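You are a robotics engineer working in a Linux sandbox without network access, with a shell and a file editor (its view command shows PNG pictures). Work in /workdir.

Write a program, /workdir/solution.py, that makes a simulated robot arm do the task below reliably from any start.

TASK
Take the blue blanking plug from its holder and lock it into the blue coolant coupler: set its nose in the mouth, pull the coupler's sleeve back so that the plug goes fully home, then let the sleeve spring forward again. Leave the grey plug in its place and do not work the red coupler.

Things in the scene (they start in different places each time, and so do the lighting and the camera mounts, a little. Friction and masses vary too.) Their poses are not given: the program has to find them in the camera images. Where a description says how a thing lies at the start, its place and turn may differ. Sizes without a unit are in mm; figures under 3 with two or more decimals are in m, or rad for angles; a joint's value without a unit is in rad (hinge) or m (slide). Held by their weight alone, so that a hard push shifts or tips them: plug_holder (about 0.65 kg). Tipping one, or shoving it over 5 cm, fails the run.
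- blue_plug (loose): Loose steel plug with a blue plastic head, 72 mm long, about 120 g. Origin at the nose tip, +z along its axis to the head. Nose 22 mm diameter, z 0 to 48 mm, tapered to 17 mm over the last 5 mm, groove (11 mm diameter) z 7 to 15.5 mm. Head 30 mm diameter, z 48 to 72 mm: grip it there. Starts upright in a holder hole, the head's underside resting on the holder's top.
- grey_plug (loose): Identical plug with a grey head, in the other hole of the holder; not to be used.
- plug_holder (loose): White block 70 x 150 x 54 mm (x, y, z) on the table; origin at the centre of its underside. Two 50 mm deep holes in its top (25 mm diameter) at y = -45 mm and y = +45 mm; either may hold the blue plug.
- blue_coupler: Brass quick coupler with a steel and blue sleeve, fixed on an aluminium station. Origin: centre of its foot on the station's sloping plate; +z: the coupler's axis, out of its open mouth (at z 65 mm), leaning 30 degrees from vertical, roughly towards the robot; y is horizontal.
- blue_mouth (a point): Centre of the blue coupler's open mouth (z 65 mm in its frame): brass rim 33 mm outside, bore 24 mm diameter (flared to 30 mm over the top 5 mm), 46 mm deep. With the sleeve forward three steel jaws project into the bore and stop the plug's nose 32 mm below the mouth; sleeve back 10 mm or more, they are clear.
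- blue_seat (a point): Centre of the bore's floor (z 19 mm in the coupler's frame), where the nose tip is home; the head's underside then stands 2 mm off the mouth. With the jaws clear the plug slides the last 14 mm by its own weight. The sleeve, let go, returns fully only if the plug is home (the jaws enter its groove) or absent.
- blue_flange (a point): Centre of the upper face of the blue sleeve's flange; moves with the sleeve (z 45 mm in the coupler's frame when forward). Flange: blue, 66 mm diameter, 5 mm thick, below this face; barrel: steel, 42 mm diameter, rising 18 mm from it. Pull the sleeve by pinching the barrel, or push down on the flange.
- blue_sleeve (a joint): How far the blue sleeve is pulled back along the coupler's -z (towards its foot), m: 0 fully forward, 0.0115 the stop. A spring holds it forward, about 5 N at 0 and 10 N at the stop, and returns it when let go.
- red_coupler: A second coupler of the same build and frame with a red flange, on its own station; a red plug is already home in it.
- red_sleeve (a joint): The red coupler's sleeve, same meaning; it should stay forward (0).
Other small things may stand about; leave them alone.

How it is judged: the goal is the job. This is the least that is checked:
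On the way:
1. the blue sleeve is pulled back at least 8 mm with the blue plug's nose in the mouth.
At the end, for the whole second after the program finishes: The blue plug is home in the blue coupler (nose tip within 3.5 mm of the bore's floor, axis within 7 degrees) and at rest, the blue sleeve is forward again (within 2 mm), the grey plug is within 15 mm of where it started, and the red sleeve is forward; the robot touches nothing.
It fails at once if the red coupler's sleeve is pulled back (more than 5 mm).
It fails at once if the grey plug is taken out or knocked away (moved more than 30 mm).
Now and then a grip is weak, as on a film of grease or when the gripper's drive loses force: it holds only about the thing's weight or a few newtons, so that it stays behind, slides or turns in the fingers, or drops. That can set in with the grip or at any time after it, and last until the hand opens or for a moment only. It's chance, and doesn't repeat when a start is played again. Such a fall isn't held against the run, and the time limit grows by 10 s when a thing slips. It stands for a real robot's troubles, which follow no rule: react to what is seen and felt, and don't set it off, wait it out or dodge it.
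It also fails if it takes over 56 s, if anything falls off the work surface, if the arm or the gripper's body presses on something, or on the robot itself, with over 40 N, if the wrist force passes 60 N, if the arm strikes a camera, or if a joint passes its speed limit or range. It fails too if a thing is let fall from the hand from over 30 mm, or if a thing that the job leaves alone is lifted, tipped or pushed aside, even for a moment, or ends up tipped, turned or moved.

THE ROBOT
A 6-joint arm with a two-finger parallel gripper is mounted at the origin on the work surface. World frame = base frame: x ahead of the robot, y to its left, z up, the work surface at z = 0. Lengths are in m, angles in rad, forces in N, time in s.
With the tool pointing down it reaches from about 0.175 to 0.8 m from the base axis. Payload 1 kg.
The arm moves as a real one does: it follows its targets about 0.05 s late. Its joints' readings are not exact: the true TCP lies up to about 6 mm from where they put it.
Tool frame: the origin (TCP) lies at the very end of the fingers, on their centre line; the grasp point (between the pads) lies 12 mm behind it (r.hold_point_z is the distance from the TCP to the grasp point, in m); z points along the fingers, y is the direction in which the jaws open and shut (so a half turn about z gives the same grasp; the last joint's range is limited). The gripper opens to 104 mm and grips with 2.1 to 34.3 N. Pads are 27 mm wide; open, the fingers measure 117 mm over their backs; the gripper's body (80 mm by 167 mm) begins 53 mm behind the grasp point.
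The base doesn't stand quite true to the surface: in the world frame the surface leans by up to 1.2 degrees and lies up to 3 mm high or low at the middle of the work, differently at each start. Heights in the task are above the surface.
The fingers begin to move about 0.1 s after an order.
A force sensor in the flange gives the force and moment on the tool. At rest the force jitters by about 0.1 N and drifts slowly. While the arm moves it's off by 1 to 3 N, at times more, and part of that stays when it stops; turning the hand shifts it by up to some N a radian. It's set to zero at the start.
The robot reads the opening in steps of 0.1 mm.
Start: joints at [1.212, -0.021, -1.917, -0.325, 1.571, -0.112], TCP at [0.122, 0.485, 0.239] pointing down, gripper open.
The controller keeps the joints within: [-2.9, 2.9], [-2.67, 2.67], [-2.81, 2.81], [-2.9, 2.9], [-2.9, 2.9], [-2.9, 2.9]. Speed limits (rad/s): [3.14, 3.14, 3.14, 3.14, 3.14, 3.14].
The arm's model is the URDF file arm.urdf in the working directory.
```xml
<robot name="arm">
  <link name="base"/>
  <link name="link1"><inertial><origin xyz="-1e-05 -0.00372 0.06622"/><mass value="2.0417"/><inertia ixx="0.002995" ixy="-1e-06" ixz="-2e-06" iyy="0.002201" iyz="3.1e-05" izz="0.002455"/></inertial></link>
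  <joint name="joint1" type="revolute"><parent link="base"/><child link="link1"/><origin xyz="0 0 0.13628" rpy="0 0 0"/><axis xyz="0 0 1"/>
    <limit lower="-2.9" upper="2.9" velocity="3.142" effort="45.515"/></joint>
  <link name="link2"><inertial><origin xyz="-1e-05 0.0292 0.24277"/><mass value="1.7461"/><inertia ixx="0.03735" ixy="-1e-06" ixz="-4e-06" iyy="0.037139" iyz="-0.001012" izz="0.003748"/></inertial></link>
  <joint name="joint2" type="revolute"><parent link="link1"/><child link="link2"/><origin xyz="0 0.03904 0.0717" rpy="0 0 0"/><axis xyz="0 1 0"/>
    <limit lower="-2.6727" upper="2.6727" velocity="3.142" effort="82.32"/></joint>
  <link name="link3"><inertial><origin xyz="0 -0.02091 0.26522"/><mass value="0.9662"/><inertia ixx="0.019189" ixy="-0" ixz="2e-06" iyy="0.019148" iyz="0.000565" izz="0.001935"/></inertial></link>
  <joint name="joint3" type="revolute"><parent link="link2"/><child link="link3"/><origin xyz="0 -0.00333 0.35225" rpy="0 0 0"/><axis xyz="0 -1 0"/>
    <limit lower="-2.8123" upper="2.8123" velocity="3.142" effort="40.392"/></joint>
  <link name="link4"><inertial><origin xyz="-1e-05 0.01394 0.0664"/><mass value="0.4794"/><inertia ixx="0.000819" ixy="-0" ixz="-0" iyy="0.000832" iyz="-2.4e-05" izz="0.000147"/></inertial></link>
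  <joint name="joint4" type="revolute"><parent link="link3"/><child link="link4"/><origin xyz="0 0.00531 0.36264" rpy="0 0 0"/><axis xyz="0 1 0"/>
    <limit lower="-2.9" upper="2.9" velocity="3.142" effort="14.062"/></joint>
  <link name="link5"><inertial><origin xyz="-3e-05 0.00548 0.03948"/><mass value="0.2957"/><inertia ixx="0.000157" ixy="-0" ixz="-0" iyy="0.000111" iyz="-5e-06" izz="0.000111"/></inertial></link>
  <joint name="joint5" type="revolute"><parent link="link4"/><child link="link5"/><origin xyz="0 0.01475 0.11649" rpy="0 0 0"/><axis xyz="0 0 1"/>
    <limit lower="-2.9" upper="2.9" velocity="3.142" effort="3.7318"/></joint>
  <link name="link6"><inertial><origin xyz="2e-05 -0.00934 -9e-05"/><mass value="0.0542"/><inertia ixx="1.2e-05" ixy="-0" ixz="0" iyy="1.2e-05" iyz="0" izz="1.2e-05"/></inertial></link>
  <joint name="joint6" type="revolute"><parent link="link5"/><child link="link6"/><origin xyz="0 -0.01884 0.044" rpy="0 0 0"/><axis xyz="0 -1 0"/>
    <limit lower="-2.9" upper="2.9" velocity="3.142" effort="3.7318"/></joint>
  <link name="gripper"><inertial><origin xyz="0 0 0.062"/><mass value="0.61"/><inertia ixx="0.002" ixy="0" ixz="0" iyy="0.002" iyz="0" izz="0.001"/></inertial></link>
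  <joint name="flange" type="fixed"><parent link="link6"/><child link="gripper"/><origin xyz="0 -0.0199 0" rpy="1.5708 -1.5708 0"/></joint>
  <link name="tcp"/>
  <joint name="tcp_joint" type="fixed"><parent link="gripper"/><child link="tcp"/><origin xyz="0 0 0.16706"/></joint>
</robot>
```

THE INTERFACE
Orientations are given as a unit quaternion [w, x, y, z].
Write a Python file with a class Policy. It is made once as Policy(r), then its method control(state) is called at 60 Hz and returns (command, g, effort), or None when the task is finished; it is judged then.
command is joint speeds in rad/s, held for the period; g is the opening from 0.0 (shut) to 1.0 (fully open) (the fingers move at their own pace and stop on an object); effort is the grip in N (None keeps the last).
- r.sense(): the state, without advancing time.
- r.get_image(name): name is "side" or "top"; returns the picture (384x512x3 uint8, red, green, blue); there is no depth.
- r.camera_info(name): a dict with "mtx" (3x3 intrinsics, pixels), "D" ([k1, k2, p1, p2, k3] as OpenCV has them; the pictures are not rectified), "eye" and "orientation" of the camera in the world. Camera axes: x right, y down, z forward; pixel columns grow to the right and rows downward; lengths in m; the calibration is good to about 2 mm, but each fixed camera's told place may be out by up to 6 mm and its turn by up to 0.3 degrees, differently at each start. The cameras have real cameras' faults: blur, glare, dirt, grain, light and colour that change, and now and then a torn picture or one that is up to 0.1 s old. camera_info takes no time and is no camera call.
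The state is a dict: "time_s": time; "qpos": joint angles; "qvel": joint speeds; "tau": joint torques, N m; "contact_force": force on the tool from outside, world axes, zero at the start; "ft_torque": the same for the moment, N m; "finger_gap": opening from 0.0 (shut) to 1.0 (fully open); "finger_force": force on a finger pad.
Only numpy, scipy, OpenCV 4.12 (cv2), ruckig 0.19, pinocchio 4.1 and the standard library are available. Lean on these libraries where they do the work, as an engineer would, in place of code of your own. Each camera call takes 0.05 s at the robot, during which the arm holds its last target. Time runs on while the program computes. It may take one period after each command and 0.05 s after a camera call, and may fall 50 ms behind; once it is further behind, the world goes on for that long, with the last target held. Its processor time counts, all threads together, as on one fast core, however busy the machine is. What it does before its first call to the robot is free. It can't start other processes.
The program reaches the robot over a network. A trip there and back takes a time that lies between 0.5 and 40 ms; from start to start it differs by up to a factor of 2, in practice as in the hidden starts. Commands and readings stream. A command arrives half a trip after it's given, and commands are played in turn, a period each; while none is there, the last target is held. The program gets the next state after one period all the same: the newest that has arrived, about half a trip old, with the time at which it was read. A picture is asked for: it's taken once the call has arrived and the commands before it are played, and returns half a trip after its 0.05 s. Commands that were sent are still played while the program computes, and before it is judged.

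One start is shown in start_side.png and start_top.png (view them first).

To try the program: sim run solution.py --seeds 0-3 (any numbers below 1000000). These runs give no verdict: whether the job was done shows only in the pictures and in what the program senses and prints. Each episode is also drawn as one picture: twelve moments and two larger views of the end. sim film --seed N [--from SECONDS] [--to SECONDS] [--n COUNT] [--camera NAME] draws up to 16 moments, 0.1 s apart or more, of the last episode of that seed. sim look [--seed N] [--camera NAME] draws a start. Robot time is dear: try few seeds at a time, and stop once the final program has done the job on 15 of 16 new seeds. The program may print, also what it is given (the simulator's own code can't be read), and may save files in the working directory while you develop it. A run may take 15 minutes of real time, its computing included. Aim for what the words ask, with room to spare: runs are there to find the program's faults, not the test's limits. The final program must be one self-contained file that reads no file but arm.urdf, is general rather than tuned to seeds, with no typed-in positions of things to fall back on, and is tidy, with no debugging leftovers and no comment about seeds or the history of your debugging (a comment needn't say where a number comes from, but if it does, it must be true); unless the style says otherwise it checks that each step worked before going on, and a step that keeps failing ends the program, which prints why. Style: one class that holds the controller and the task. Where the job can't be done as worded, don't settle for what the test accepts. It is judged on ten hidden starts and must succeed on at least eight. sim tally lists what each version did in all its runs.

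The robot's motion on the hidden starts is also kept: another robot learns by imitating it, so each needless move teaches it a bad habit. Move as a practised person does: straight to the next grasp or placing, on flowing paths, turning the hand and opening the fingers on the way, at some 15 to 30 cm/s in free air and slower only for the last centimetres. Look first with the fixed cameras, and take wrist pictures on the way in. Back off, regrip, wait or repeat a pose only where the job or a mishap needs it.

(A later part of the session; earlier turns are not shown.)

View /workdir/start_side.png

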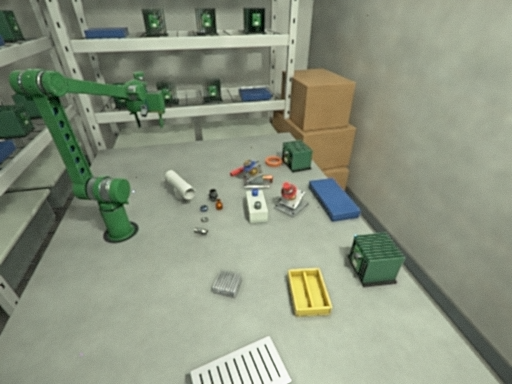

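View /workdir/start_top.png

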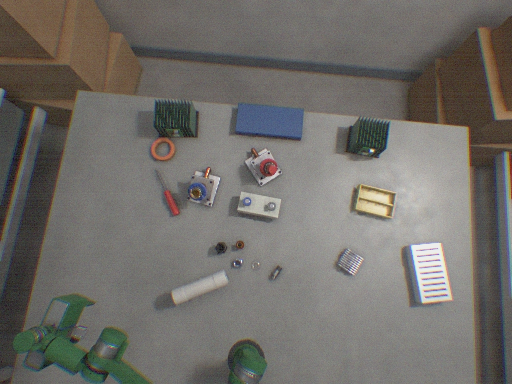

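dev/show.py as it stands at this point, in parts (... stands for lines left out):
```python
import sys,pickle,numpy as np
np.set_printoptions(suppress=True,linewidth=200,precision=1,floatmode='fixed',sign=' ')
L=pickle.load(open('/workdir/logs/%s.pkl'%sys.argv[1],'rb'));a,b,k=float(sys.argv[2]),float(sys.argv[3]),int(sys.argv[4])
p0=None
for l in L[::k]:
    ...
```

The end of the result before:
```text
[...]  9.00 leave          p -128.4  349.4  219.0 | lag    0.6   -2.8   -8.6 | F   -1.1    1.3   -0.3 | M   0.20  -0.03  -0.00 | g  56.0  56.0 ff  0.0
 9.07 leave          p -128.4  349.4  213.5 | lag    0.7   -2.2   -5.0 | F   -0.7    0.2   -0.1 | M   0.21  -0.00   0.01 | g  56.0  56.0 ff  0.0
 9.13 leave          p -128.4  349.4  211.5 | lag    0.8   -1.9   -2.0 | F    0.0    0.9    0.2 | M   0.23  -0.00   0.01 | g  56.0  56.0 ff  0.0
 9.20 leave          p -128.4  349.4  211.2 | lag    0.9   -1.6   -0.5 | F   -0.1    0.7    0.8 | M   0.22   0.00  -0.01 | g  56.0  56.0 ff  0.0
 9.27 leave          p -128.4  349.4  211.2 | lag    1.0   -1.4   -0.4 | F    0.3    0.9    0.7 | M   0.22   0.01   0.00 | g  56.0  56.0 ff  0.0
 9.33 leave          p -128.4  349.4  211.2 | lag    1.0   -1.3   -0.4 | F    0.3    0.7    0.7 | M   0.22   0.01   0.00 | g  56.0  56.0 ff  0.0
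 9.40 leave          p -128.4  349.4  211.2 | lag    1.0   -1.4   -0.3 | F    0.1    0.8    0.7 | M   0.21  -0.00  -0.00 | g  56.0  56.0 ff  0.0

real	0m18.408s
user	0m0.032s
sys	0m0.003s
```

View /workdir/pics/film_25_0.png

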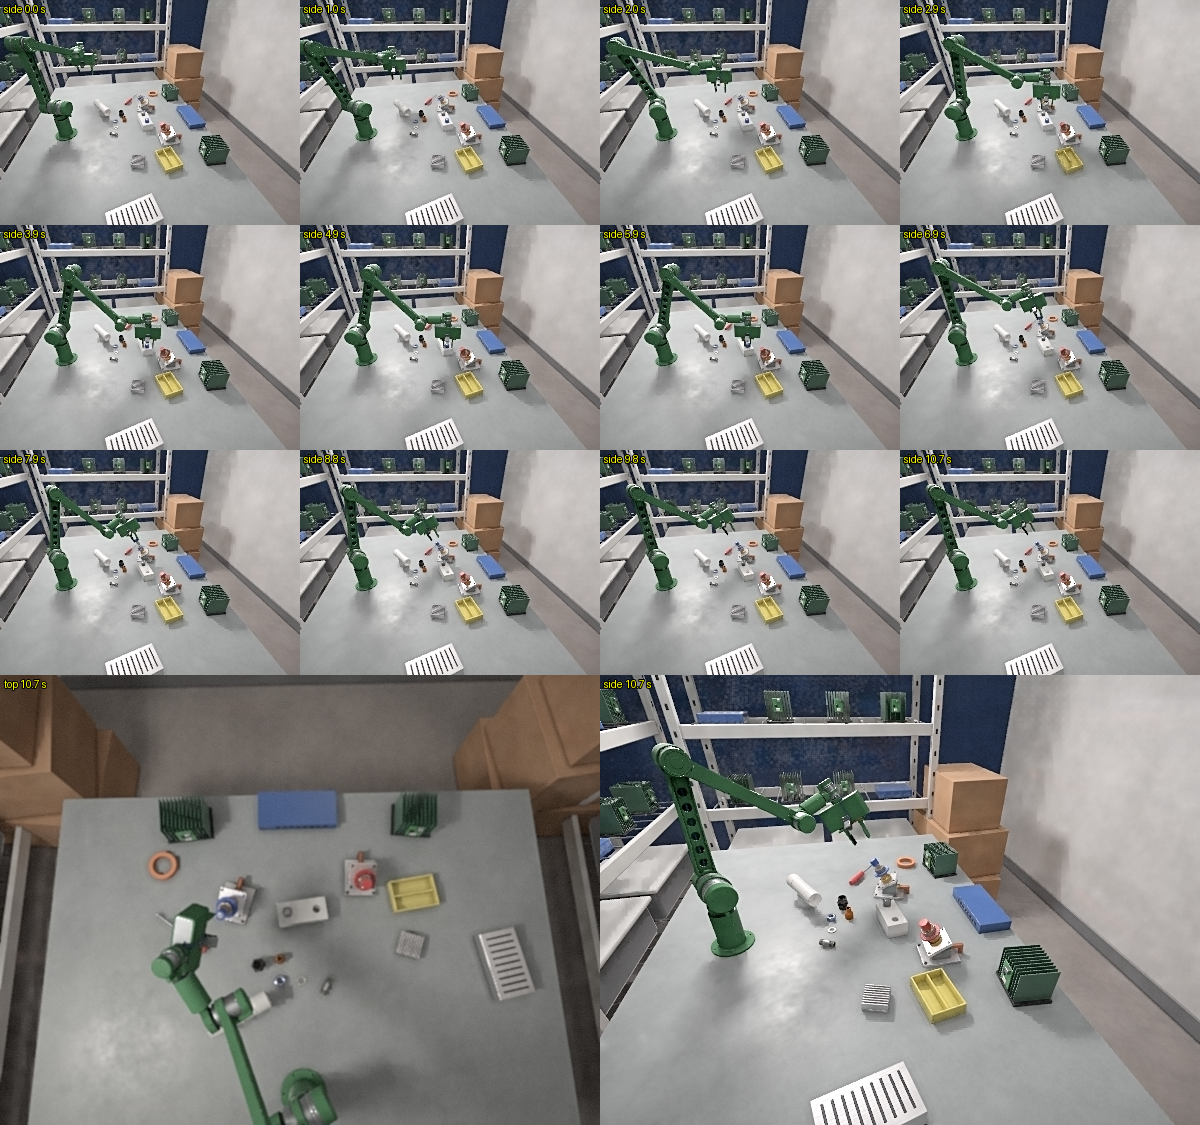

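```bash
cd /workdir; python - <<'E'
s=open('solution.py').read()
a=s.index("    # ---- moving")
s=s[:a]+'''    # ---- moving
    def forward(self, q):
        pin.framesForwardKinematics(self.model, self.data, q)
        pose = self.data.oMf[self.frame]
        return pose.translation.copy(), pose.rotation.copy()

    def step(self):
        q = self.q.copy()
        for _ in range(3):
            p, R = self.forward(q)
            J = pin.computeFrameJacobian(self.model, self.data, q, self.frame, pin.LOCAL_WORLD_ALIGNED)
            error = np.r_[self.p - p, pin.log3(self.R @ R.T)]
            q += J.T @ np.linalg.solve(J @ J.T + 1e-5 * np.eye(6), error)
        speed = (np.clip(q, self.model.lowerPositionLimit + 0.05, self.model.upperPositionLimit - 0.05) - self.q) / DT
        speed /= max(1, np.abs(speed).max() / 2.2)
        self.q = self.q + speed * DT
        yield speed, self.opening / FULL_GAP, self.effort
        self.tcp = self.forward(self.state["qpos"])[0]
        self.gap = self.state["finger_gap"] * FULL_GAP
        wrench = np.r_[self.state["contact_force"], self.state["ft_torque"]]
        self.wrench += 0.6 * (wrench - self.wrench)
        self.mean += 0.15 * (wrench - self.mean)
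        self.force, self.moment = np.split(self.wrench - self.bias, 2)

    def tare(self):
        self.bias = self.mean.copy()
        self.force, self.moment = np.zeros((2, 3))

    def wait(self, seconds):
        for _ in range(round(seconds / DT)):
            yield from self.step()

    def arc(self, leave, goal, arrive, rise):
        a, d = self.p + leave, goal + arrive
        b = a + (unit(leave) * rise if leave.any() else (d - a) * [0.4, 0.4, 0] + UP * max(rise - 0.1, 0))
        c = d + unit(arrive) * rise
        u = np.linspace(0, 1, 120)[:, None]
        return [*((1 - u) ** 3 * a + 3 * u * (1 - u) ** 2 * b + 3 * u * u * (1 - u) * c + u ** 3 * d), goal]

    def travel(self, points, R=None, span=(0, 1), speed=0.28, end_speed=0.0):
        path = np.array([self.p, *points])
        length = np.r_[0, np.cumsum(np.linalg.norm(np.diff(path, axis=0), axis=1))]
        goal, timing = InputParameter(1), Trajectory(1)
        goal.target_position, goal.target_velocity = [length[-1]], [end_speed]
        goal.max_velocity, goal.max_acceleration, goal.max_jerk = [speed], [0.7], [5.0]
        Ruckig(1).calculate(goal, timing)
        R0 = self.R
        swing = pin.log3((R0 if R is None else R) @ R0.T)
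        count = int(np.ceil(timing.duration / DT))
        for t in np.arange(1, count + 1) / count:
            s = timing.at_time(t * timing.duration)[0][0]
            self.p = np.array([np.interp(s, length, x) for x in path.T])
            k = np.clip((s - span[0]) / (length[-1] - span[0] - span[1]), 0, 1)
            self.R = pin.exp3(swing * k * k * (3 - 2 * k)) @ R0
            yield from self.step()

    def press(self, direction, speed, distance, limit, give=0.0, line=None, patience=0.0):
        start, best, stalled = self.tcp.copy(), -1, 0
        while (gone := (self.tcp - start) @ direction) < distance:
            load = -self.force @ direction
            side = self.force + load * direction
            size = np.linalg.norm(side)
            v = direction * speed * np.clip(1.6 * (1 - load / limit), -0.5, 1)
            v += give * side * max(0, 1 - 0.8 / max(size, 1e-6))
            if np.linalg.norm(self.force) > 2.5:
                line = None
            if line is not None:
                miss = line - self.tcp
                v += 4 * (miss - (miss @ direction) * direction)
            if gone > best + 0.0005:
                best, stalled = gone, 0
            if load > 0.6 * limit:
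                stalled += DT
                if stalled > patience + 0.1 * min(size * (patience > 0), 6):
                    return True
            self.p = self.p + v * DT
            yield from self.step()
        return False

    def close(self, width, speed=0.05):
        jaws, shift, centre = self.R[:, 1], 0.0, None
        for i in range(150):
            if i == 6:
                self.tare()
            self.opening = max(self.opening - speed * DT, 0)
            push = -self.moment @ self.R[:, 0] / 0.155
            if i > 6 and centre is None and abs(push) > 0.7:
                shift = np.sign(push) * max(self.gap - width + 0.001, 0) / 2
                centre = self.tcp + shift * jaws
                print('   touch', self.gap, shift)
            move = np.clip(shift, -0.04 * DT, 0.04 * DT)
            self.p, shift = self.p + move * jaws, shift - move
            yield from self.step()
            if self.state["finger_force"] > 12 or self.gap < width - 0.004:
                break
        self.opening = 0.0
        yield from self.wait(0.1)
        return self.tcp if centre is None else self.tcp + ((centre - self.tcp) @ jaws) * jaws

    def run(self):
        self.q = self.state["qpos"].copy()
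        self.p, self.R = self.forward(self.q)
        self.wrench, self.mean, self.bias = np.zeros((3, 6))
        self.opening, self.effort = 0.060, 34.0
        self.find_things()
        print(self.flange, np.degrees(self.heading), self.plug, np.round(self.scores, 2))
        hand = turn("Z", self.heading) @ np.array([[0, 1, 0], [1, 0, 0], [0, 0, -1.0]])
        self.phase = 'reach'
        yield from self.travel(self.arc(np.zeros(3), self.plug + 0.012 * UP, 0.03 * UP, 0.14), hand, (0, 0.06), end_speed=0.03)
        self.tare()
        self.phase = 'touch'
        yield from self.press(-UP, 0.03, 0.035, 4, line=self.plug)
        z = self.tcp[2]
        self.phase = 'off'
        yield from self.travel([np.r_[self.p[:2], z + 0.0015]], span=(0, 0))
        self.phase = 'close'
        centre = yield from self.close(0.0294)
        shift = centre - self.plug
        print('shift hand', (hand.T @ shift * 1000).round(1), 'touch z', z, self.gap)
        lean = pin.exp3(unit(np.cross(UP, self.axis)) * LEAN)
        mouth = self.flange + shift + (MOUTH + NOSE) * self.axis
        self.phase = 'carry'
        yield from self.travel(self.arc(0.052 * UP, mouth + 0.016 * self.axis, 0.01 * self.axis, 0.09), lean @ hand, (0.055, 0.02), end_speed=0.03)
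        self.phase = 'insert'
        yield from self.press(-self.axis, 0.03, 0.007, 100, line=mouth)
        self.tare()
        hit = yield from self.press(-self.axis, 0.035, 0.06, 8, 0.004, mouth, 0.1)
        print('insert', hit, (self.R.T @ (self.tcp - mouth) * 1000).round(1))
        seat = self.tcp
        self.opening = 0.056
        self.phase = 'open'
        yield from self.wait(0.2)
        if (mouth - self.tcp) @ self.axis > 0.015:
            self.phase = 'down'
            yield from self.travel([seat - 0.029 * self.axis], speed=0.1, span=(0, 0))
            self.phase = 'pinch'
            yield from self.close(0.0414)
            self.phase = 'pull'
            a = self.tcp
            hit = yield from self.press(-self.axis, 0.04, 0.02, 25, 0.002)
            print('pull', hit, (self.R.T @ (self.tcp - a) * 1000).round(1), self.gap)
            self.phase = 'hold'
            yield from self.wait(0.3)
            self.phase = 'return'
            a = self.tcp
            yield from self.press(self.axis, 0.03, 0.02, 3, 0.002)
            print('return', (self.R.T @ (self.tcp - a) * 1000).round(1), self.gap)
            self.opening = 0.06
            self.phase = 'open2'
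            yield from self.wait(0.2)
        self.phase = 'leave'
        yield from self.travel([self.p + 0.08 * self.axis], span=(0, 0))
'''
open('solution.py','w').write(s)
E
cat > dev/shots.py <<'E'
_P2=Policy
class Policy(_P2):
    def control(s,st):
        if not hasattr(s,'first'):
            s.first={n:[s.r.get_image(n) for _ in range(3)] for n in('side',)}
        out=super().control(st)
        if out is None:
            import os
            d={'info':{n:s.r.camera_info(n) for n in('top','side')},'first':s.first,'flange':s.flange,'heading':s.heading}
            for n in('side','top'): d[n]=[s.r.get_image(n) for _ in range(4)]
            pickle.dump(d,open('/workdir/ends/%d.pkl'%(len(os.listdir('/workdir/logs'))-1),'wb'))
        return out
E
mkdir -p ends; python dev/mk.py dev/shots.py; sim run dev/logged.py --seeds 0; python dev/show.py 1 3.3 30 3
```

```text
seed 0: ran (14.04 s)
  peaks (forces smoothed over 0.04 s; joint_speed as a share of its limit): {'wrist_N': 34.52, 'joint_speed': 0.25}
  printed:
    [0.54657962 0.21650411 0.095     ] -17.56642278534548 [ 0.53897999 -0.05179529  0.054     ] [0.16 0.62 0.21 1.11]
       touch 0.03372230576441102 -0.0026611528822055113
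    shift hand [-0.1 -3.3 -3.6] touch z 0.0552562516402898 0.029541854636591473
    insert True [-2.7 -1.7 23.2]
       touch 0.044591478696741856 -0.002095739348370928
    pull True [ 0.3 -0.  11.7] 0.04180451127819548
    return [ -0.5  -0.1 -11.8] 0.04180451127819548
    /workdir/logs/1.pkl
seed 0 drawn, picture: /workdir/pics/film_26_0.png
1 run
 3.31 reach          p    0.0    0.0    0.0 | lag    4.2   -1.7   15.2 | F   -0.9    2.1    0.1 | M  -0.04  -0.02  -0.01 | g  60.0  60.1 ff  0.0
 3.36 reach          p   -0.0    0.0    8.0 | lag    4.5   -2.0   12.9 | F   -1.3    0.6    0.6 | M  -0.02  -0.03  -0.01 | g  60.0  60.1 ff  0.0
 3.41 reach          p   -0.0    0.0   14.3 | lag    4.0   -1.9   10.5 | F   -0.7   -0.6   -0.3 | M   0.01  -0.01   0.00 | g  60.0  60.1 ff  0.0
 3.46 reach          p   -0.0    0.0   18.8 | lag    3.4   -1.7    8.3 | F    0.4    0.2   -0.3 | M   0.01   0.02   0.01 | g  60.0  60.1 ff  0.0
 3.51 reach          p   -0.0    0.0   21.8 | lag    2.8   -1.6    6.2 | F    0.7    0.6    0.8 | M   0.00   0.00   0.00 | g  60.0  60.1 ff  0.0
 3.56 reach          p   -0.0    0.0   23.7 | lag    2.0   -1.6    4.8 | F   -0.8    0.8    0.3 | M   0.00  -0.01  -0.01 | g  60.0  60.1 ff  0.0
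 3.61 touch          p    0.1   -0.1   25.3 | lag    1.7   -1.8    4.1 | F   -0.0    0.0    0.9 | M  -0.01  -0.03   0.00 | g  60.0  60.1 ff  0.0
 3.66 touch          p    0.5   -0.5   26.8 | lag    2.2   -2.3    4.0 | F   -0.1    0.2    0.2 | M  -0.02   0.01   0.01 | g  60.0  60.1 ff  0.0
 3.71 touch          p    0.8   -0.8   28.3 | lag    2.3   -2.4    4.0 | F   -0.1    0.4   -0.2 | M  -0.00   0.03   0.01 | g  60.0  60.1 ff  0.0
 3.76 touch          p    1.1   -1.1   29.8 | lag    2.2   -2.3    3.8 | F    0.0    0.5   -0.5 | M  -0.01   0.01   0.00 | g  60.0  60.1 ff  0.0
 3.81 touch          p    1.2   -1.3   31.3 | lag    1.6   -2.0    3.5 | F    0.1    0.5    0.0 | M  -0.01   0.02  -0.00 | g  60.0  60.1 ff  0.0
 3.86 touch          p    1.2   -1.4   32.8 | lag    1.5   -1.8    3.3 | F   -0.1    0.4   -0.4 | M  -0.01  -0.00   0.00 | g  60.0  60.1 ff  0.0
 3.91 touch          p    1.3   -1.4   34.3 | lag    1.3   -1.6    3.2 | F    0.3    0.6   -0.0 | M  -0.01   0.02  -0.00 | g  60.0  60.1 ff  0.0
 3.96 touch          p    1.3   -1.4   35.8 | lag    1.3   -1.5    3.0 | F    0.3    0.0   -0.3 | M   0.00   0.02  -0.00 | g  60.0  60.1 ff  0.0
 4.01 touch          p    1.3   -1.4   37.3 | lag    1.3   -1.5    2.9 | F    0.7    0.0   -0.4 | M   0.01   0.00   0.00 | g  60.0  60.1 ff  0.0
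 4.06 off            p    1.3   -1.4   38.1 | lag    1.2   -1.6    2.6 | F   -0.7   -5.8   -9.8 | M   1.42  -0.11  -0.04 | g  60.0  60.1 ff  4.8
 4.11 off            p    1.3   -1.4   37.9 | lag    1.2   -2.3    2.5 | F   -0.6   -4.0   -9.5 | M   1.09  -0.10  -0.06 | g  60.0  60.1 ff  4.7
 4.16 off            p    1.3   -1.4   36.9 | lag    1.2   -2.3    1.5 | F   -1.0   -4.1   -9.2 | M   1.11  -0.11  -0.05 | g  60.0  60.1 ff  4.5
 4.21 off            p    1.3   -1.4   35.6 | lag    1.2   -2.2    0.3 | F   -0.1   -0.3   -4.6 | M   0.27  -0.02  -0.02 | g  60.0  60.1 ff  2.2
 4.26 off            p    1.3   -1.4   34.5 | lag    1.3   -1.7   -0.8 | F   -0.3    1.9   -1.5 | M  -0.18   0.01  -0.01 | g  60.0  60.1 ff  0.6
 4.31 off            p    1.3   -1.4   34.0 | lag    1.4   -0.8   -1.2 | F    0.0    0.5    0.6 | M  -0.02  -0.02   0.01 | g  60.0  60.1 ff  0.0
 4.36 close          p    1.3   -1.4   34.0 | lag    1.3   -0.6   -0.9 | F    0.0    0.3    0.5 | M  -0.01  -0.02   0.00 | g  59.2  60.1 ff  0.0
 4.41 close          p    1.3   -1.4   34.0 | lag    1.3   -0.5   -0.8 | F    0.4    0.2    0.4 | M  -0.02  -0.00   0.01 | g  56.7  60.1 ff  0.0
 4.46 close          p    1.3   -1.4   34.0 | lag    1.3   -0.5   -0.7 | F    0.3    0.4    0.4 | M  -0.01   0.01   0.00 | g  54.2  60.1 ff  0.0
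 4.51 close          p    1.3   -1.4   34.0 | lag    1.3   -0.6   -0.5 | F    0.0    0.5    0.4 | M  -0.01  -0.01  -0.00 | g  51.7  58.8 ff  0.0
 4.56 close          p    1.3   -1.4   34.0 | lag    1.3   -0.6   -0.3 | F    0.4    0.5    0.4 | M  -0.02   0.00   0.00 | g  49.2  56.7 ff  0.0
 4.61 close          p    1.3   -1.4   34.0 | lag    1.3   -0.7   -0.2 | F    0.1    0.2    0.2 | M  -0.02  -0.01   0.00 | g  46.7  54.3 ff  0.0
 4.66 close          p    1.3   -1.4   34.0 | lag    1.3   -0.7   -0.0 | F   -0.1    0.3    0.2 | M  -0.01  -0.00  -0.00 | g  44.2  52.0 ff  0.0
 4.71 close          p    1.3   -1.4   34.0 | lag    1.3   -0.7    0.1 | F   -0.0    0.2    0.2 | M  -0.01   0.01   0.00 | g  41.7  49.5 ff  0.0
 4.76 close          p    1.3   -1.4   34.0 | lag    1.3   -0.7    0.2 | F    0.0    0.2    0.4 | M  -0.01   0.01  -0.00 | g  39.2  47.0 ff  0.0
 4.81 close          p    1.3   -1.4   34.0 | lag    1.3   -0.8    0.2 | F   -0.1    0.1    0.3 | M  -0.01  -0.01  -0.01 | g  36.7  44.5 ff  0.0
 4.86 close          p    1.3   -1.4   34.0 | lag    1.3   -0.8    0.3 | F   -0.0    0.2    0.4 | M  -0.01  -0.01   0.00 | g  34.2  41.9 ff  0.0
 4.91 close          p    1.3   -1.4   34.0 | lag    1.3   -0.8    0.4 | F    0.1    0.5    0.5 | M  -0.02  -0.00   0.01 | g  31.7  39.4 ff  0.0
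 4.96 close          p    1.3   -1.4   34.0 | lag    1.3   -0.9    0.4 | F    0.1   -0.5   -0.1 | M   0.14  -0.00   0.00 | g  29.2  36.9 ff  0.5
 5.01 close          p    1.3   -1.4   34.0 | lag    1.3   -0.9    0.4 | F   -0.1   -0.0    0.6 | M   0.02  -0.00   0.01 | g  26.7  34.4 ff  0.1
 5.06 close          p    1.3   -3.4   34.0 | lag    1.2   -2.7    0.5 | F    0.1   -0.7    1.1 | M   0.21   0.04  -0.03 | g  24.2  32.1 ff  0.6
 5.11 close          p    1.3   -4.1   34.0 | lag    1.3   -2.7    1.0 | F   -0.3    0.2    1.6 | M  -0.06  -0.01   0.00 | g   0.0  29.7 ff 23.4
 5.16 close          p    1.3   -4.1   34.0 | lag    1.3   -1.8    0.9 | F   -0.4   -0.3    2.2 | M   0.02   0.00  -0.00 | g   0.0  29.5 ff 33.9
 5.21 carry          p    1.3   -4.1   34.0 | lag    1.4   -1.6    0.9 | F   -0.3    0.3    1.6 | M  -0.00  -0.01   0.01 | g   0.0  29.5 ff 33.9
 5.26 carry          p    1.3   -4.1   33.8 | lag    1.4   -1.6    0.7 | F   -0.3    0.5    1.4 | M  -0.01  -0.01  -0.00 | g   0.0  29.5 ff 33.9
 5.31 carry          p    1.3   -4.1   32.7 | lag    1.4   -1.6   -0.3 | F   -0.2    0.6    2.1 | M  -0.02   0.01   0.00 | g   0.0  29.5 ff 33.9
 5.36 carry          p    1.3   -4.1   30.2 | lag    1.4   -1.5   -2.0 | F    0.2    0.4    1.6 | M  -0.04   0.00   0.01 | g   0.0  29.5 ff 33.9
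 5.41 carry          p    1.3   -4.1   26.0 | lag    1.5   -0.9   -4.6 | F    0.5    0.0    2.9 | M  -0.03   0.00  -0.00 | g   0.0  29.5 ff 33.9
 5.46 carry          p    1.3   -4.1   20.0 | lag    1.6   -0.1   -7.4 | F   -0.3    1.2    2.9 | M  -0.33   0.01   0.00 | g   0.0  29.4 ff 33.9
 5.51 carry          p    1.3   -4.1   12.3 | lag    1.7   -0.1   -9.6 | F   -0.7    1.2    2.4 | M  -0.23   0.01  -0.01 | g   0.0  29.4 ff 33.9
 5.56 carry          p    1.3   -4.1    2.9 | lag    1.7   -0.1  -11.7 | F    0.4    1.5    1.8 | M  -0.24   0.01   0.02 | g   0.0  29.5 ff 33.9
 5.61 carry          p    1.3   -4.1   -8.3 | lag    1.8   -0.2  -13.9 | F    0.7    1.3    2.5 | M  -0.27   0.01  -0.00 | g   0.0  29.4 ff 33.9
 5.66 carry          p    1.4   -4.2  -21.0 | lag    2.0   -0.3  -15.8 | F    0.7    1.8    2.4 | M  -0.29  -0.00   0.01 | g   0.0  29.4 ff 33.9
 5.71 carry          p    4.1   -5.8  -34.2 | lag    4.6   -1.8  -16.7 | F   -1.1    1.7    1.3 | M  -0.06  -0.00   0.00 | g   0.0  29.5 ff 33.9
 5.76 carry          p    9.8   -9.1  -46.4 | lag   10.3   -4.8  -15.6 | F   -2.0    1.5    1.7 | M  -0.05   0.01  -0.01 | g   0.0  29.5 ff 33.9
 5.81 carry          p   17.5  -13.1  -57.2 | lag   14.5   -7.3  -13.1 | F   -0.8    2.2    0.7 | M  -0.08  -0.02   0.00 | g   0.0  29.5 ff 33.9
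 5.86 carry          p   26.4  -17.4  -66.8 | lag   15.5   -9.1  -10.4 | F   -1.3    1.3    1.4 | M  -0.05  -0.02  -0.00 | g   0.0  29.5 ff 33.9
 5.91 carry          p   36.1  -21.6  -75.5 | lag   16.4  -10.3   -8.3 | F   -1.0    2.0    0.7 | M  -0.05  -0.04   0.01 | g   0.0  29.5 ff 33.9
 5.96 carry          p   46.3  -25.5  -83.7 | lag   16.8  -10.3   -7.4 | F    0.1    1.7    0.8 | M  -0.01  -0.04  -0.01 | g   0.0  29.5 ff 33.9
 6.01 carry          p   56.8  -29.0  -91.5 | lag   16.6  -10.1   -7.0 | F    0.5    0.8    0.6 | M   0.02  -0.03  -0.00 | g   0.0  29.5 ff 33.9
 6.06 carry          p   67.7  -32.2  -98.9 | lag   16.6  -10.0   -6.5 | F    0.1    1.3    1.8 | M   0.04  -0.03  -0.01 | g   0.0  29.5 ff 33.9
 6.11 carry          p   78.8  -34.9 -106.1 | lag   16.6   -9.9   -6.1 | F    0.1    0.7    1.2 | M   0.06  -0.03   0.00 | g   0.0  29.5 ff 33.9
 6.16 carry          p   90.1  -37.2 -113.1 | lag   16.5   -9.8   -5.8 | F   -0.7   -0.5    0.8 | M   0.10  -0.01  -0.01 | g   0.0  29.5 ff 33.9
 6.21 carry          p  101.6  -39.0 -120.0 | lag   16.2   -9.5   -5.6 | F   -1.6   -0.4    0.8 | M   0.10  -0.03  -0.00 | g   0.0  29.5 ff 33.9
 6.26 carry          p  113.2  -40.6 -126.6 | lag   15.8   -9.2   -5.3 | F   -2.1   -0.8    0.7 | M   0.14  -0.02  -0.00 | g   0.0  29.5 ff 33.9
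 6.31 carry          p  125.0  -41.8 -133.1 | lag   15.1   -8.8   -5.0 | F   -1.5   -1.2    1.4 | M   0.20   0.06  -0.00 | g   0.0  29.5 ff 33.9
 6.36 carry          p  136.9  -42.8 -139.3 | lag   15.5   -8.8   -4.7 | F   -1.1    0.1    1.6 | M   0.19  -0.04  -0.01 | g   0.0  29.5 ff 33.9
 6.41 carry          p  149.0  -43.7 -145.2 | lag   15.5   -8.7   -4.4 | F   -0.4   -0.4    1.8 | M   0.23  -0.02   0.00 | g   0.0  29.5 ff 33.9
 6.46 carry          p  161.2  -44.6 -150.7 | lag   15.7   -8.6   -4.1 | F   -0.8   -0.3    2.3 | M   0.24  -0.02   0.00 | g   0.0  29.5 ff 33.9
 6.51 carry          p  173.5  -45.5 -155.8 | lag   15.8   -8.6   -3.3 | F   -1.9   -2.5    1.4 | M   0.28  -0.02  -0.02 | g   0.0  29.5 ff 33.9
 6.56 carry          p  186.1  -46.6 -160.4 | lag   15.9   -9.0   -2.1 | F   -3.1   -1.6    1.0 | M   0.28  -0.01  -0.01 | g   0.0  29.5 ff 33.9
 6.61 carry          p  198.7  -48.1 -164.1 | lag   16.0   -9.2   -1.1 | F   -0.8   -0.7    1.4 | M   0.30  -0.02   0.00 | g   0.0  29.5 ff 33.9
 6.66 carry          p  211.5  -50.0 -166.9 | lag   16.1   -9.3   -0.0 | F    0.6    2.1    2.2 | M   0.29   0.02  -0.01 | g   0.0  29.5 ff 33.9
 6.71 carry          p  224.3  -52.5 -168.1 | lag   16.5   -8.4    1.0 | F    0.1    1.8    1.0 | M   0.35  -0.02  -0.01 | g   0.0  29.5 ff 33.9
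 6.76 carry          p  236.4  -55.5 -167.1 | lag   16.0   -7.5    3.0 | F   -0.8   -0.3    0.8 | M   0.39  -0.01   0.01 | g   0.0  29.5 ff 33.9
 6.81 carry          p  246.7  -58.6 -163.1 | lag   13.8   -6.8    6.4 | F   -0.9    0.2    1.4 | M   0.39   0.03  -0.00 | g   0.0  29.5 ff 33.9
 6.86 carry          p  253.6  -61.0 -156.3 | lag    9.7   -5.3    9.9 | F    0.5    0.8   -0.2 | M   0.41   0.08  -0.00 | g   0.0  29.5 ff 33.9
 6.91 carry          p  256.9  -62.3 -148.5 | lag    5.0   -3.2   11.4 | F    1.4   -1.2   -0.6 | M   0.42   0.12  -0.01 | g   0.0  29.5 ff 33.9
 6.96 carry          p  257.9  -62.8 -141.8 | lag    2.0   -1.4   10.3 | F    0.3   -0.8    0.8 | M   0.43   0.09  -0.00 | g   0.0  29.5 ff 33.9
 7.01 carry          p  258.0  -62.8 -136.6 | lag    0.6   -0.2    8.1 | F    0.3   -0.4    1.3 | M   0.42   0.07  -0.01 | g   0.0  29.5 ff 33.9
 7.06 carry          p  258.0  -62.8 -133.2 | lag    0.6    0.0    5.8 | F    0.0   -0.4    1.2 | M   0.40   0.00  -0.00 | g   0.0  29.5 ff 33.9
 7.11 carry          p  258.0  -62.8 -130.9 | lag    0.9   -0.3    4.0 | F    0.7   -0.7    1.1 | M   0.38   0.02   0.00 | g   0.0  29.5 ff 33.9
 7.16 carry          p  258.0  -62.8 -129.3 | lag    1.2   -1.1    2.9 | F    1.0    0.2    0.6 | M   0.38   0.02   0.00 | g   0.0  29.5 ff 33.9
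 7.21 insert         p  258.3  -63.1 -127.8 | lag    1.8   -2.3    2.6 | F    0.4   -0.5    1.2 | M   0.37   0.02  -0.01 | g   0.0  29.5 ff 33.9
 7.26 insert         p  258.6  -63.6 -126.3 | lag    2.4   -3.3    2.4 | F    0.5   -0.6    1.5 | M   0.36   0.00   0.00 | g   0.0  29.5 ff 33.9
 7.31 insert         p  258.9  -64.1 -124.8 | lag    2.3   -3.5    2.4 | F    0.4   -0.1    1.5 | M   0.37   0.04   0.00 | g   0.0  29.5 ff 33.9
 7.36 insert         p  259.1  -64.4 -123.3 | lag    1.7   -3.0    2.4 | F    0.1    0.1    1.3 | M   0.38   0.02  -0.00 | g   0.0  29.5 ff 33.9
 7.41 insert         p  259.1  -64.5 -121.8 | lag    0.8   -2.1    2.7 | F    0.2   -0.3    1.1 | M   0.37   0.01   0.01 | g   0.0  29.5 ff 33.9
 7.46 insert         p  258.9  -64.5 -120.0 | lag   -0.6   -1.1    3.3 | F    0.9   -0.8    0.7 | M   0.39   0.02  -0.00 | g   0.0  29.5 ff 33.9
 7.51 insert         p  258.6  -64.3 -118.3 | lag   -0.7   -0.9    3.2 | F    0.2   -0.3    1.3 | M   0.35  -0.03   0.00 | g   0.0  29.5 ff 33.9
 7.56 insert         p  258.4  -64.2 -116.5 | lag   -0.6   -1.0    3.1 | F    0.7   -0.2    1.5 | M   0.37   0.02   0.01 | g   0.0  29.5 ff 33.9
 7.61 insert         p  258.3  -64.2 -114.8 | lag   -0.0   -1.3    3.0 | F   -0.4   -0.6    0.9 | M   0.39  -0.16  -0.01 | g   0.0  29.5 ff 33.9
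 7.66 insert         p  258.1  -64.3 -113.0 | lag    0.5   -1.6    2.8 | F   -1.8   -1.8   -0.9 | M   0.72  -0.43  -0.00 | g   0.0  29.5 ff 33.9
 7.71 insert         p  257.8  -64.7 -111.3 | lag    0.7   -1.7    2.4 | F   -2.7   -3.3   -2.2 | M   0.98  -0.75  -0.00 | g   0.0  29.5 ff 33.9
 7.76 insert         p  257.2  -65.3 -109.7 | lag    0.4   -2.1    2.2 | F   -2.5   -2.5   -0.3 | M   0.87  -0.75  -0.00 | g   0.0  29.5 ff 33.9
 7.81 insert         p  256.9  -65.7 -108.0 | lag    0.7   -2.4    2.0 | F   -1.4   -2.4    1.1 | M   0.89  -0.48  -0.00 | g   0.0  29.5 ff 33.9
 7.86 insert         p  256.7  -66.0 -106.2 | lag    1.4   -3.2    1.8 | F   -1.3   -1.2    0.3 | M   0.80  -0.35   0.01 | g   0.0  29.5 ff 33.9
 7.91 insert         p  256.6  -66.1 -104.5 | lag    1.5   -3.3    2.0 | F   -0.2   -1.6    0.6 | M   0.68  -0.24   0.00 | g   0.0  29.5 ff 33.9
 7.96 insert         p  256.6  -66.2 -102.7 | lag    1.2   -3.0    2.3 | F   -0.6   -1.1    0.9 | M   0.55  -0.19  -0.02 | g   0.0  29.5 ff 33.9
 8.01 insert         p  256.5  -66.3 -101.0 | lag    0.9   -2.5    2.5 | F   -0.3   -0.5    1.1 | M   0.41  -0.05   0.01 | g   0.0  29.5 ff 33.9
 8.06 insert         p  256.5  -66.3  -99.2 | lag    0.8   -2.0    2.6 | F   -0.0   -0.4    1.2 | M   0.39  -0.12   0.01 | g   0.0  29.5 ff 33.9
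 8.11 insert         p  256.5  -66.3  -97.5 | lag    0.9   -1.9    2.6 | F   -0.6   -0.0    0.7 | M   0.36  -0.19   0.00 | g   0.0  29.5 ff 33.9
 8.16 insert         p  256.5  -66.3  -95.7 | lag    1.1   -2.0    2.3 | F   -0.3   -0.6    1.2 | M   0.37  -0.04  -0.00 | g   0.0  29.5 ff 33.9
 8.21 insert         p  256.5  -66.3  -94.0 | lag    1.3   -2.2    2.3 | F    0.2   -0.6    0.4 | M   0.37  -0.02  -0.01 | g   0.0  29.5 ff 33.9
 8.26 insert         p  256.5  -66.3  -92.2 | lag    1.3   -2.3    2.3 | F   -0.1    0.3    1.4 | M   0.36   0.01  -0.00 | g   0.0  29.5 ff 33.9
 8.31 insert         p  256.5  -66.3  -90.5 | lag    1.1   -2.2    2.4 | F   -0.5   -0.3    0.9 | M   0.38  -0.07  -0.00 | g   0.0  29.5 ff 33.9
 8.36 insert         p  256.4  -66.3  -88.7 | lag    1.0   -2.0    2.4 | F   -1.4   -0.1    1.0 | M   0.37  -0.12  -0.01 | g   0.0  29.5 ff 33.9
 8.41 insert         p  256.1  -66.5  -87.8 | lag    0.4   -2.5    2.4 | F   -4.9   -2.9   -8.6 | M   1.09  -0.84   0.00 | g   0.0  29.5 ff 34.0
 8.46 insert         p  255.3  -67.0  -88.3 | lag   -0.8   -2.9    1.9 | F   -5.5   -3.9   -9.5 | M   1.12  -1.08  -0.00 | g   0.0  29.5 ff 33.9
 8.51 insert         p  254.5  -67.5  -88.5 | lag   -1.4   -3.4    1.7 | F   -2.3   -1.5   -4.6 | M   0.60  -0.61   0.01 | g   0.0  29.5 ff 33.9
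 8.56 insert         p  254.3  -67.6  -87.2 | lag   -1.4   -3.4    3.0 | F   -1.4   -0.1   -2.7 | M   0.36  -0.33   0.01 | g   0.0  29.5 ff 33.9
 8.61 insert         p  253.9  -67.8  -86.5 | lag   -1.9   -3.7    3.7 | F   -4.2   -2.9   -8.5 | M   0.94  -0.76   0.00 | g   0.0  29.5 ff 33.9
 8.66 insert         p  253.1  -68.3  -87.3 | lag   -2.6   -4.2    2.7 | F   -3.7   -2.5   -8.9 | M   0.84  -0.71   0.00 | g   0.0  29.5 ff 33.9
 8.71 insert         p  252.8  -68.4  -87.4 | lag   -2.5   -4.1    2.8 | F   -1.2    1.0   -4.0 | M   0.15  -0.18  -0.02 | g   0.0  29.5 ff 33.9
 8.76 insert         p  252.7  -68.3  -86.5 | lag   -2.5   -3.8    3.7 | F   -0.0    0.8   -4.7 | M   0.20  -0.12  -0.00 | g   0.0  29.5 ff 33.9
 8.81 open           p  252.7  -68.3  -86.3 | lag   -2.6   -3.9    3.8 | F   -1.1   -0.9   -8.3 | M   0.54  -0.25  -0.00 | g  56.0  29.5 ff 33.9
 8.86 open           p  252.7  -68.3  -86.3 | lag   -2.6   -3.9    3.8 | F   -1.2   -1.3   -8.5 | M   0.59  -0.28  -0.01 | g  56.0  29.5 ff 33.9
 8.91 open           p  252.7  -68.3  -86.3 | lag   -2.5   -3.9    3.7 | F    0.1    1.2   -2.4 | M   0.17   0.03  -0.01 | g  56.0  30.5 ff  0.0
 8.96 open           p  252.7  -68.3  -86.3 | lag   -1.4   -2.6    2.1 | F   -0.4    0.2    0.4 | M   0.26   0.01  -0.01 | g  56.0  39.2 ff  0.0
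 9.01 down           p  252.7  -68.3  -86.2 | lag   -0.8   -2.3    1.5 | F   -0.1    0.8   -0.1 | M   0.22  -0.01   0.00 | g  56.0  49.6 ff  0.0
 9.06 down           p  252.8  -68.3  -85.8 | lag   -0.4   -2.1    1.5 | F   -0.2    0.2   -0.1 | M   0.24  -0.02  -0.00 | g  56.0  53.8 ff  0.0
 9.11 down           p  252.9  -68.0  -84.4 | lag    0.1   -1.7    2.3 | F   -0.2    0.3   -0.4 | M   0.22   0.00  -0.01 | g  56.0  55.2 ff  0.0
 9.16 down           p  253.2  -67.6  -81.5 | lag    0.9   -0.8    3.6 | F    0.4    0.8   -0.4 | M   0.22   0.00   0.01 | g  56.0  55.7 ff  0.0
 9.21 down           p  253.6  -67.0  -77.4 | lag    1.5   -0.2    4.7 | F   -0.9   -0.3    0.1 | M   0.24   0.00  -0.00 | g  56.0  55.9 ff  0.0
 9.26 down           p  254.1  -66.3  -72.9 | lag    1.7   -0.0    5.4 | F    0.0    0.7   -0.4 | M   0.22   0.00  -0.01 | g  56.0  56.0 ff  0.0
 9.31 down           p  254.5  -65.6  -68.5 | lag    1.8   -0.1    5.4 | F   -0.6    0.3    0.4 | M   0.23   0.01   0.00 | g  56.0  56.0 ff  0.0
 9.36 down           p  254.9  -65.1  -64.8 | lag    1.8   -0.3    4.5 | F    0.8    0.6    0.3 | M   0.22   0.01  -0.00 | g  56.0  56.0 ff  0.0
 9.41 down           p  255.2  -64.7  -62.4 | lag    1.7   -0.5    3.0 | F   -0.1    0.4   -0.7 | M   0.24  -0.00   0.00 | g  56.0  56.0 ff  0.0
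 9.46 down           p  255.3  -64.5  -61.4 | lag    1.8   -1.0    1.1 | F   -0.2    0.5    0.1 | M   0.23   0.01  -0.00 | g  56.0  56.0 ff  0.0
 9.51 down           p  255.3  -64.5  -61.1 | lag    2.2   -1.7   -0.2 | F    0.3    0.1    0.6 | M   0.22   0.02   0.00 | g  56.0  56.0 ff  0.0
 9.56 pinch          p  255.3  -64.5  -61.1 | lag    2.6   -2.4   -0.7 | F    0.2    0.5    0.4 | M   0.23  -0.00   0.00 | g  54.3  56.0 ff  0.0
 9.61 pinch          p  255.3  -64.5  -61.1 | lag    3.0   -3.0   -0.7 | F   -0.6    1.4    0.2 | M   0.18  -0.06  -0.00 | g  51.8  56.0 ff  0.0
 9.66 pinch          p  255.3  -64.5  -61.1 | lag    2.4   -2.7   -0.5 | F   -0.4    0.7    0.2 | M   0.23  -0.00  -0.00 | g  49.3  55.7 ff  0.0
 9.71 pinch          p  255.3  -64.5  -61.1 | lag    1.8   -2.3   -0.2 | F   -0.3    0.3    0.6 | M   0.20  -0.02  -0.00 | g  46.8  54.2 ff  0.0
 9.76 pinch          p  255.3  -64.5  -61.1 | lag    0.9   -1.7    0.1 | F   -0.3    0.8    0.5 | M   0.22  -0.01  -0.00 | g  44.3  52.0 ff  0.0
 9.81 pinch          p  255.3  -64.5  -61.1 | lag    0.2   -1.2    0.4 | F   -0.1    0.5    0.5 | M   0.24   0.00  -0.00 | g  41.8  49.6 ff  0.0
 9.86 pinch          p  255.3  -64.5  -61.1 | lag    0.3   -1.3    0.4 | F   -0.4    0.5    0.3 | M   0.22  -0.02   0.00 | g  39.3  47.1 ff  0.0
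 9.91 pinch          p  255.3  -65.2  -61.1 | lag    0.0   -1.5    0.3 | F   -0.8   -2.3   -1.3 | M   0.68  -0.15  -0.03 | g  36.8  44.6 ff  1.1
 9.96 pinch          p  255.3  -66.6  -61.1 | lag   -0.0   -1.7    0.1 | F   -3.1   -4.0   -3.3 | M   1.08  -0.50  -0.05 | g  34.3  42.2 ff  2.1
10.01 pinch          p  255.3  -66.6  -61.1 | lag   -0.0   -1.6    0.3 | F    0.1    0.2    2.7 | M   0.36   0.05  -0.15 | g   0.0  41.8 ff 34.0
10.06 pinch          p  255.3  -66.6  -61.1 | lag   -0.0   -1.6    0.3 | F    1.1    1.3    4.6 | M   0.21   0.15  -0.19 | g   0.0  41.8 ff 34.0
10.11 pull           p  255.3  -66.6  -59.1 | lag   -0.0   -1.6    2.2 | F   -1.1   -1.1    0.2 | M   0.73  -0.15  -0.24 | g   0.0  41.8 ff 34.0
10.16 pull           p  255.1  -66.8  -57.1 | lag   -0.3   -1.8    3.6 | F   -2.4   -1.9   -4.3 | M   0.99  -0.50  -0.26 | g   0.0  41.8 ff 34.0
10.21 pull           p  254.9  -66.9  -55.1 | lag   -0.4   -1.9    4.3 | F   -1.9   -0.8   -5.6 | M   0.77  -0.37  -0.31 | g   0.0  41.8 ff 34.0
10.26 pull           p  254.8  -67.0  -53.1 | lag   -0.6   -2.0    4.5 | F   -1.9   -0.9   -6.1 | M   0.75  -0.36  -0.32 | g   0.0  41.8 ff 34.0
10.31 pull           p  254.7  -67.1  -51.1 | lag   -0.7   -2.1    4.5 | F   -2.1   -0.2   -6.9 | M   0.78  -0.33  -0.35 | g   0.0  41.8 ff 34.0
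10.36 pull           p  254.6  -67.2  -49.1 | lag   -0.9   -2.1    4.6 | F   -2.1   -0.4   -7.6 | M   0.84  -0.32  -0.35 | g   0.0  41.8 ff 34.0
10.41 pull           p  254.5  -67.3  -47.1 | lag   -1.0   -2.2    4.8 | F   -1.5   -1.3   -9.1 | M   0.89  -0.35  -0.35 | g   0.0  41.8 ff 34.0
10.46 pull           p  254.4  -67.4  -45.1 | lag   -1.2   -2.3    5.0 | F   -1.5   -1.1   -8.9 | M   0.95  -0.37  -0.36 | g   0.0  41.8 ff 34.0
10.51 hold           p  254.4  -67.4  -45.1 | lag   -1.3   -2.4    4.4 | F  -12.1  -12.2  -33.7 | M   3.26  -2.28  -0.33 | g   0.0  41.8 ff 34.1
10.56 hold           p  254.4  -67.4  -45.1 | lag   -1.3   -2.3    4.5 | F  -11.7  -11.4  -31.7 | M   3.12  -2.22  -0.32 | g   0.0  41.8 ff 34.1
10.61 hold           p  254.4  -67.4  -45.1 | lag   -1.3   -2.3    4.5 | F  -11.6  -10.9  -30.6 | M   3.03  -2.18  -0.32 | g   0.0  41.8 ff 34.1
10.66 hold           p  254.4  -67.4  -45.1 | lag   -1.3   -2.3    4.5 | F  -11.5  -10.5  -30.3 | M   3.02  -2.18  -0.31 | g   0.0  41.8 ff 34.1
10.71 hold           p  254.4  -67.4  -45.1 | lag   -1.3   -2.3    4.5 | F  -11.4  -10.8  -30.3 | M   3.01  -2.17  -0.32 | g   0.0  41.8 ff 34.1
10.76 hold           p  254.4  -67.4  -45.1 | lag   -1.3   -2.3    4.5 | F  -11.6  -10.7  -30.3 | M   3.01  -2.17  -0.30 | g   0.0  41.8 ff 34.1
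10.81 return         p  253.3  -68.4  -46.6 | lag   -2.3   -3.3    3.0 | F   -9.4   -8.0  -26.6 | M   2.49  -1.78  -0.32 | g   0.0  41.8 ff 34.1
10.86 return         p  252.9  -68.7  -48.1 | lag   -2.6   -3.6    1.8 | F   -0.8    1.1   -8.1 | M   0.71  -0.21  -0.34 | g   0.0  41.8 ff 34.1
10.91 return         p  252.9  -68.7  -49.6 | lag   -2.6   -3.6    1.3 | F    0.1    1.3   -7.5 | M   0.73  -0.07  -0.36 | g   0.0  41.8 ff 34.1
10.96 return         p  252.9  -68.7  -51.1 | lag   -2.6   -3.6    0.9 | F    1.0    0.7   -6.5 | M   0.73   0.05  -0.36 | g   0.0  41.8 ff 34.1
11.01 return         p  252.9  -68.7  -52.6 | lag   -2.5   -3.7    0.6 | F    1.1    0.6   -6.3 | M   0.70   0.10  -0.38 | g   0.0  41.8 ff 34.0
11.06 return         p  252.9  -68.7  -54.1 | lag   -2.5   -3.7    0.4 | F    1.3    1.1   -5.8 | M   0.64   0.12  -0.38 | g   0.0  41.8 ff 34.0
11.11 return         p  252.9  -68.7  -55.6 | lag   -2.5   -3.7    0.3 | F    0.7    0.7   -5.0 | M   0.59   0.12  -0.40 | g   0.0  41.8 ff 34.0
11.16 return         p  252.9  -68.7  -57.1 | lag   -2.4   -3.7    0.2 | F    1.6    0.4   -4.7 | M   0.53   0.16  -0.41 | g   0.0  41.8 ff 34.0
11.21 return         p  253.0  -68.7  -58.6 | lag   -2.3   -3.7    0.1 | F    2.1    0.7   -3.9 | M   0.48   0.22  -0.41 | g   0.0  41.8 ff 34.0
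11.26 return         p  253.1  -68.7  -60.1 | lag   -2.1   -3.7    0.0 | F    1.8    1.8   -3.8 | M   0.36   0.33  -0.44 | g   0.0  41.8 ff 34.0
11.31 open2          p  253.2  -68.7  -61.1 | lag   -1.9   -3.5    0.3 | F    7.0    7.2    8.4 | M  -0.90   1.32  -0.44 | g  60.0  41.8 ff 34.0
11.36 open2          p  253.2  -68.7  -61.1 | lag   -1.9   -3.6    0.3 | F   11.8    9.5   13.5 | M  -1.35   2.09  -0.47 | g  60.0  41.8 ff 34.0
11.41 open2          p  253.2  -68.7  -61.1 | lag   -1.9   -3.6    0.4 | F   11.1   10.4   14.3 | M  -1.49   1.96  -0.46 | g  60.0  41.8 ff 34.0
11.46 open2          p  253.2  -68.7  -61.1 | lag    0.4   -3.1   -0.1 | F   -1.1    1.3    1.5 | M   0.17  -0.10  -0.02 | g  60.0  48.1 ff  0.0
11.51 leave          p  253.2  -68.7  -61.1 | lag    1.2   -1.9   -0.8 | F    0.6    0.2    1.2 | M   0.24   0.04  -0.00 | g  60.0  55.7 ff  0.0
11.56 leave          p  253.2  -68.7  -61.4 | lag    1.3   -1.5   -1.0 | F    0.1    0.7    0.2 | M   0.21   0.01   0.01 | g  60.0  58.5 ff  0.0
11.61 leave          p  253.2  -68.7  -62.4 | lag    1.0   -1.3   -1.6 | F    0.6    0.2    0.2 | M   0.25   0.05   0.00 | g  60.0  59.5 ff  0.0
11.66 leave          p  253.2  -68.7  -64.9 | lag    1.5   -1.5   -3.3 | F   -0.0    1.0    0.6 | M   0.21   0.01   0.01 | g  60.0  59.8 ff  0.0
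11.71 leave          p  253.2  -68.7  -69.1 | lag    2.1   -1.8   -5.6 | F    0.1    0.7    0.9 | M   0.22   0.02   0.01 | g  60.0  59.9 ff  0.0
11.76 leave          p  253.2  -68.7  -75.1 | lag    3.0   -2.5   -8.1 | F   -0.3    0.8    1.0 | M   0.23   0.02  -0.00 | g  60.0  59.9 ff  0.0
11.81 leave          p  253.2  -68.7  -82.7 | lag    3.4   -2.9  -10.2 | F   -0.2    0.3    0.9 | M   0.23   0.02   0.01 | g  60.0  60.1 ff  0.0
11.86 leave          p  253.2  -68.7  -91.6 | lag    3.2   -2.9  -11.7 | F   -1.0    0.1    0.6 | M   0.23   0.00   0.00 | g  60.0  60.1 ff  0.0
11.91 leave          p  253.2  -68.7 -101.1 | lag    3.0   -3.0  -12.5 | F    0.3    1.7    1.0 | M   0.22   0.01   0.00 | g  60.0  60.1 ff  0.0
11.96 leave          p  253.2  -68.7 -110.6 | lag    2.8   -3.2  -12.5 | F    0.0    1.4    2.2 | M   0.22   0.00   0.01 | g  60.0  60.1 ff  0.0
12.01 leave          p  253.2  -68.7 -119.5 | lag    2.5   -3.2  -11.5 | F   -0.8    0.2    1.8 | M   0.22  -0.01   0.00 | g  60.0  60.1 ff  0.0
12.06 leave          p  253.2  -68.7 -127.1 | lag    1.7   -2.9   -9.7 | F    0.8    0.0    1.3 | M   0.21  -0.00   0.01 | g  60.0  60.1 ff  0.0
12.11 leave          p  253.2  -68.7 -133.1 | lag    0.3   -2.2   -7.0 | F    1.2   -0.2    0.0 | M   0.30   0.13   0.00 | g  60.0  60.1 ff  0.0
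12.16 leave          p  253.2  -68.7 -137.3 | lag    0.5   -2.5   -4.7 | F    0.4    0.3    1.2 | M   0.21  -0.00  -0.01 | g  60.0  60.1 ff  0.0
12.21 leave          p  253.2  -68.7 -139.8 | lag    0.4   -2.6   -2.4 | F   -0.5    0.9    0.1 | M   0.23  -0.00   0.00 | g  60.0  60.1 ff  0.0
12.26 leave          p  253.2  -68.7 -140.9 | lag    0.4   -2.5   -0.6 | F    1.0    0.1    0.2 | M   0.23   0.01   0.00 | g  60.0  60.1 ff  0.0
12.31 leave          p  253.2  -68.7 -141.1 | lag    0.5   -2.3    0.4 | F    0.3    0.4    0.4 | M   0.23   0.01  -0.00 | g  60.0  60.1 ff  0.0
```

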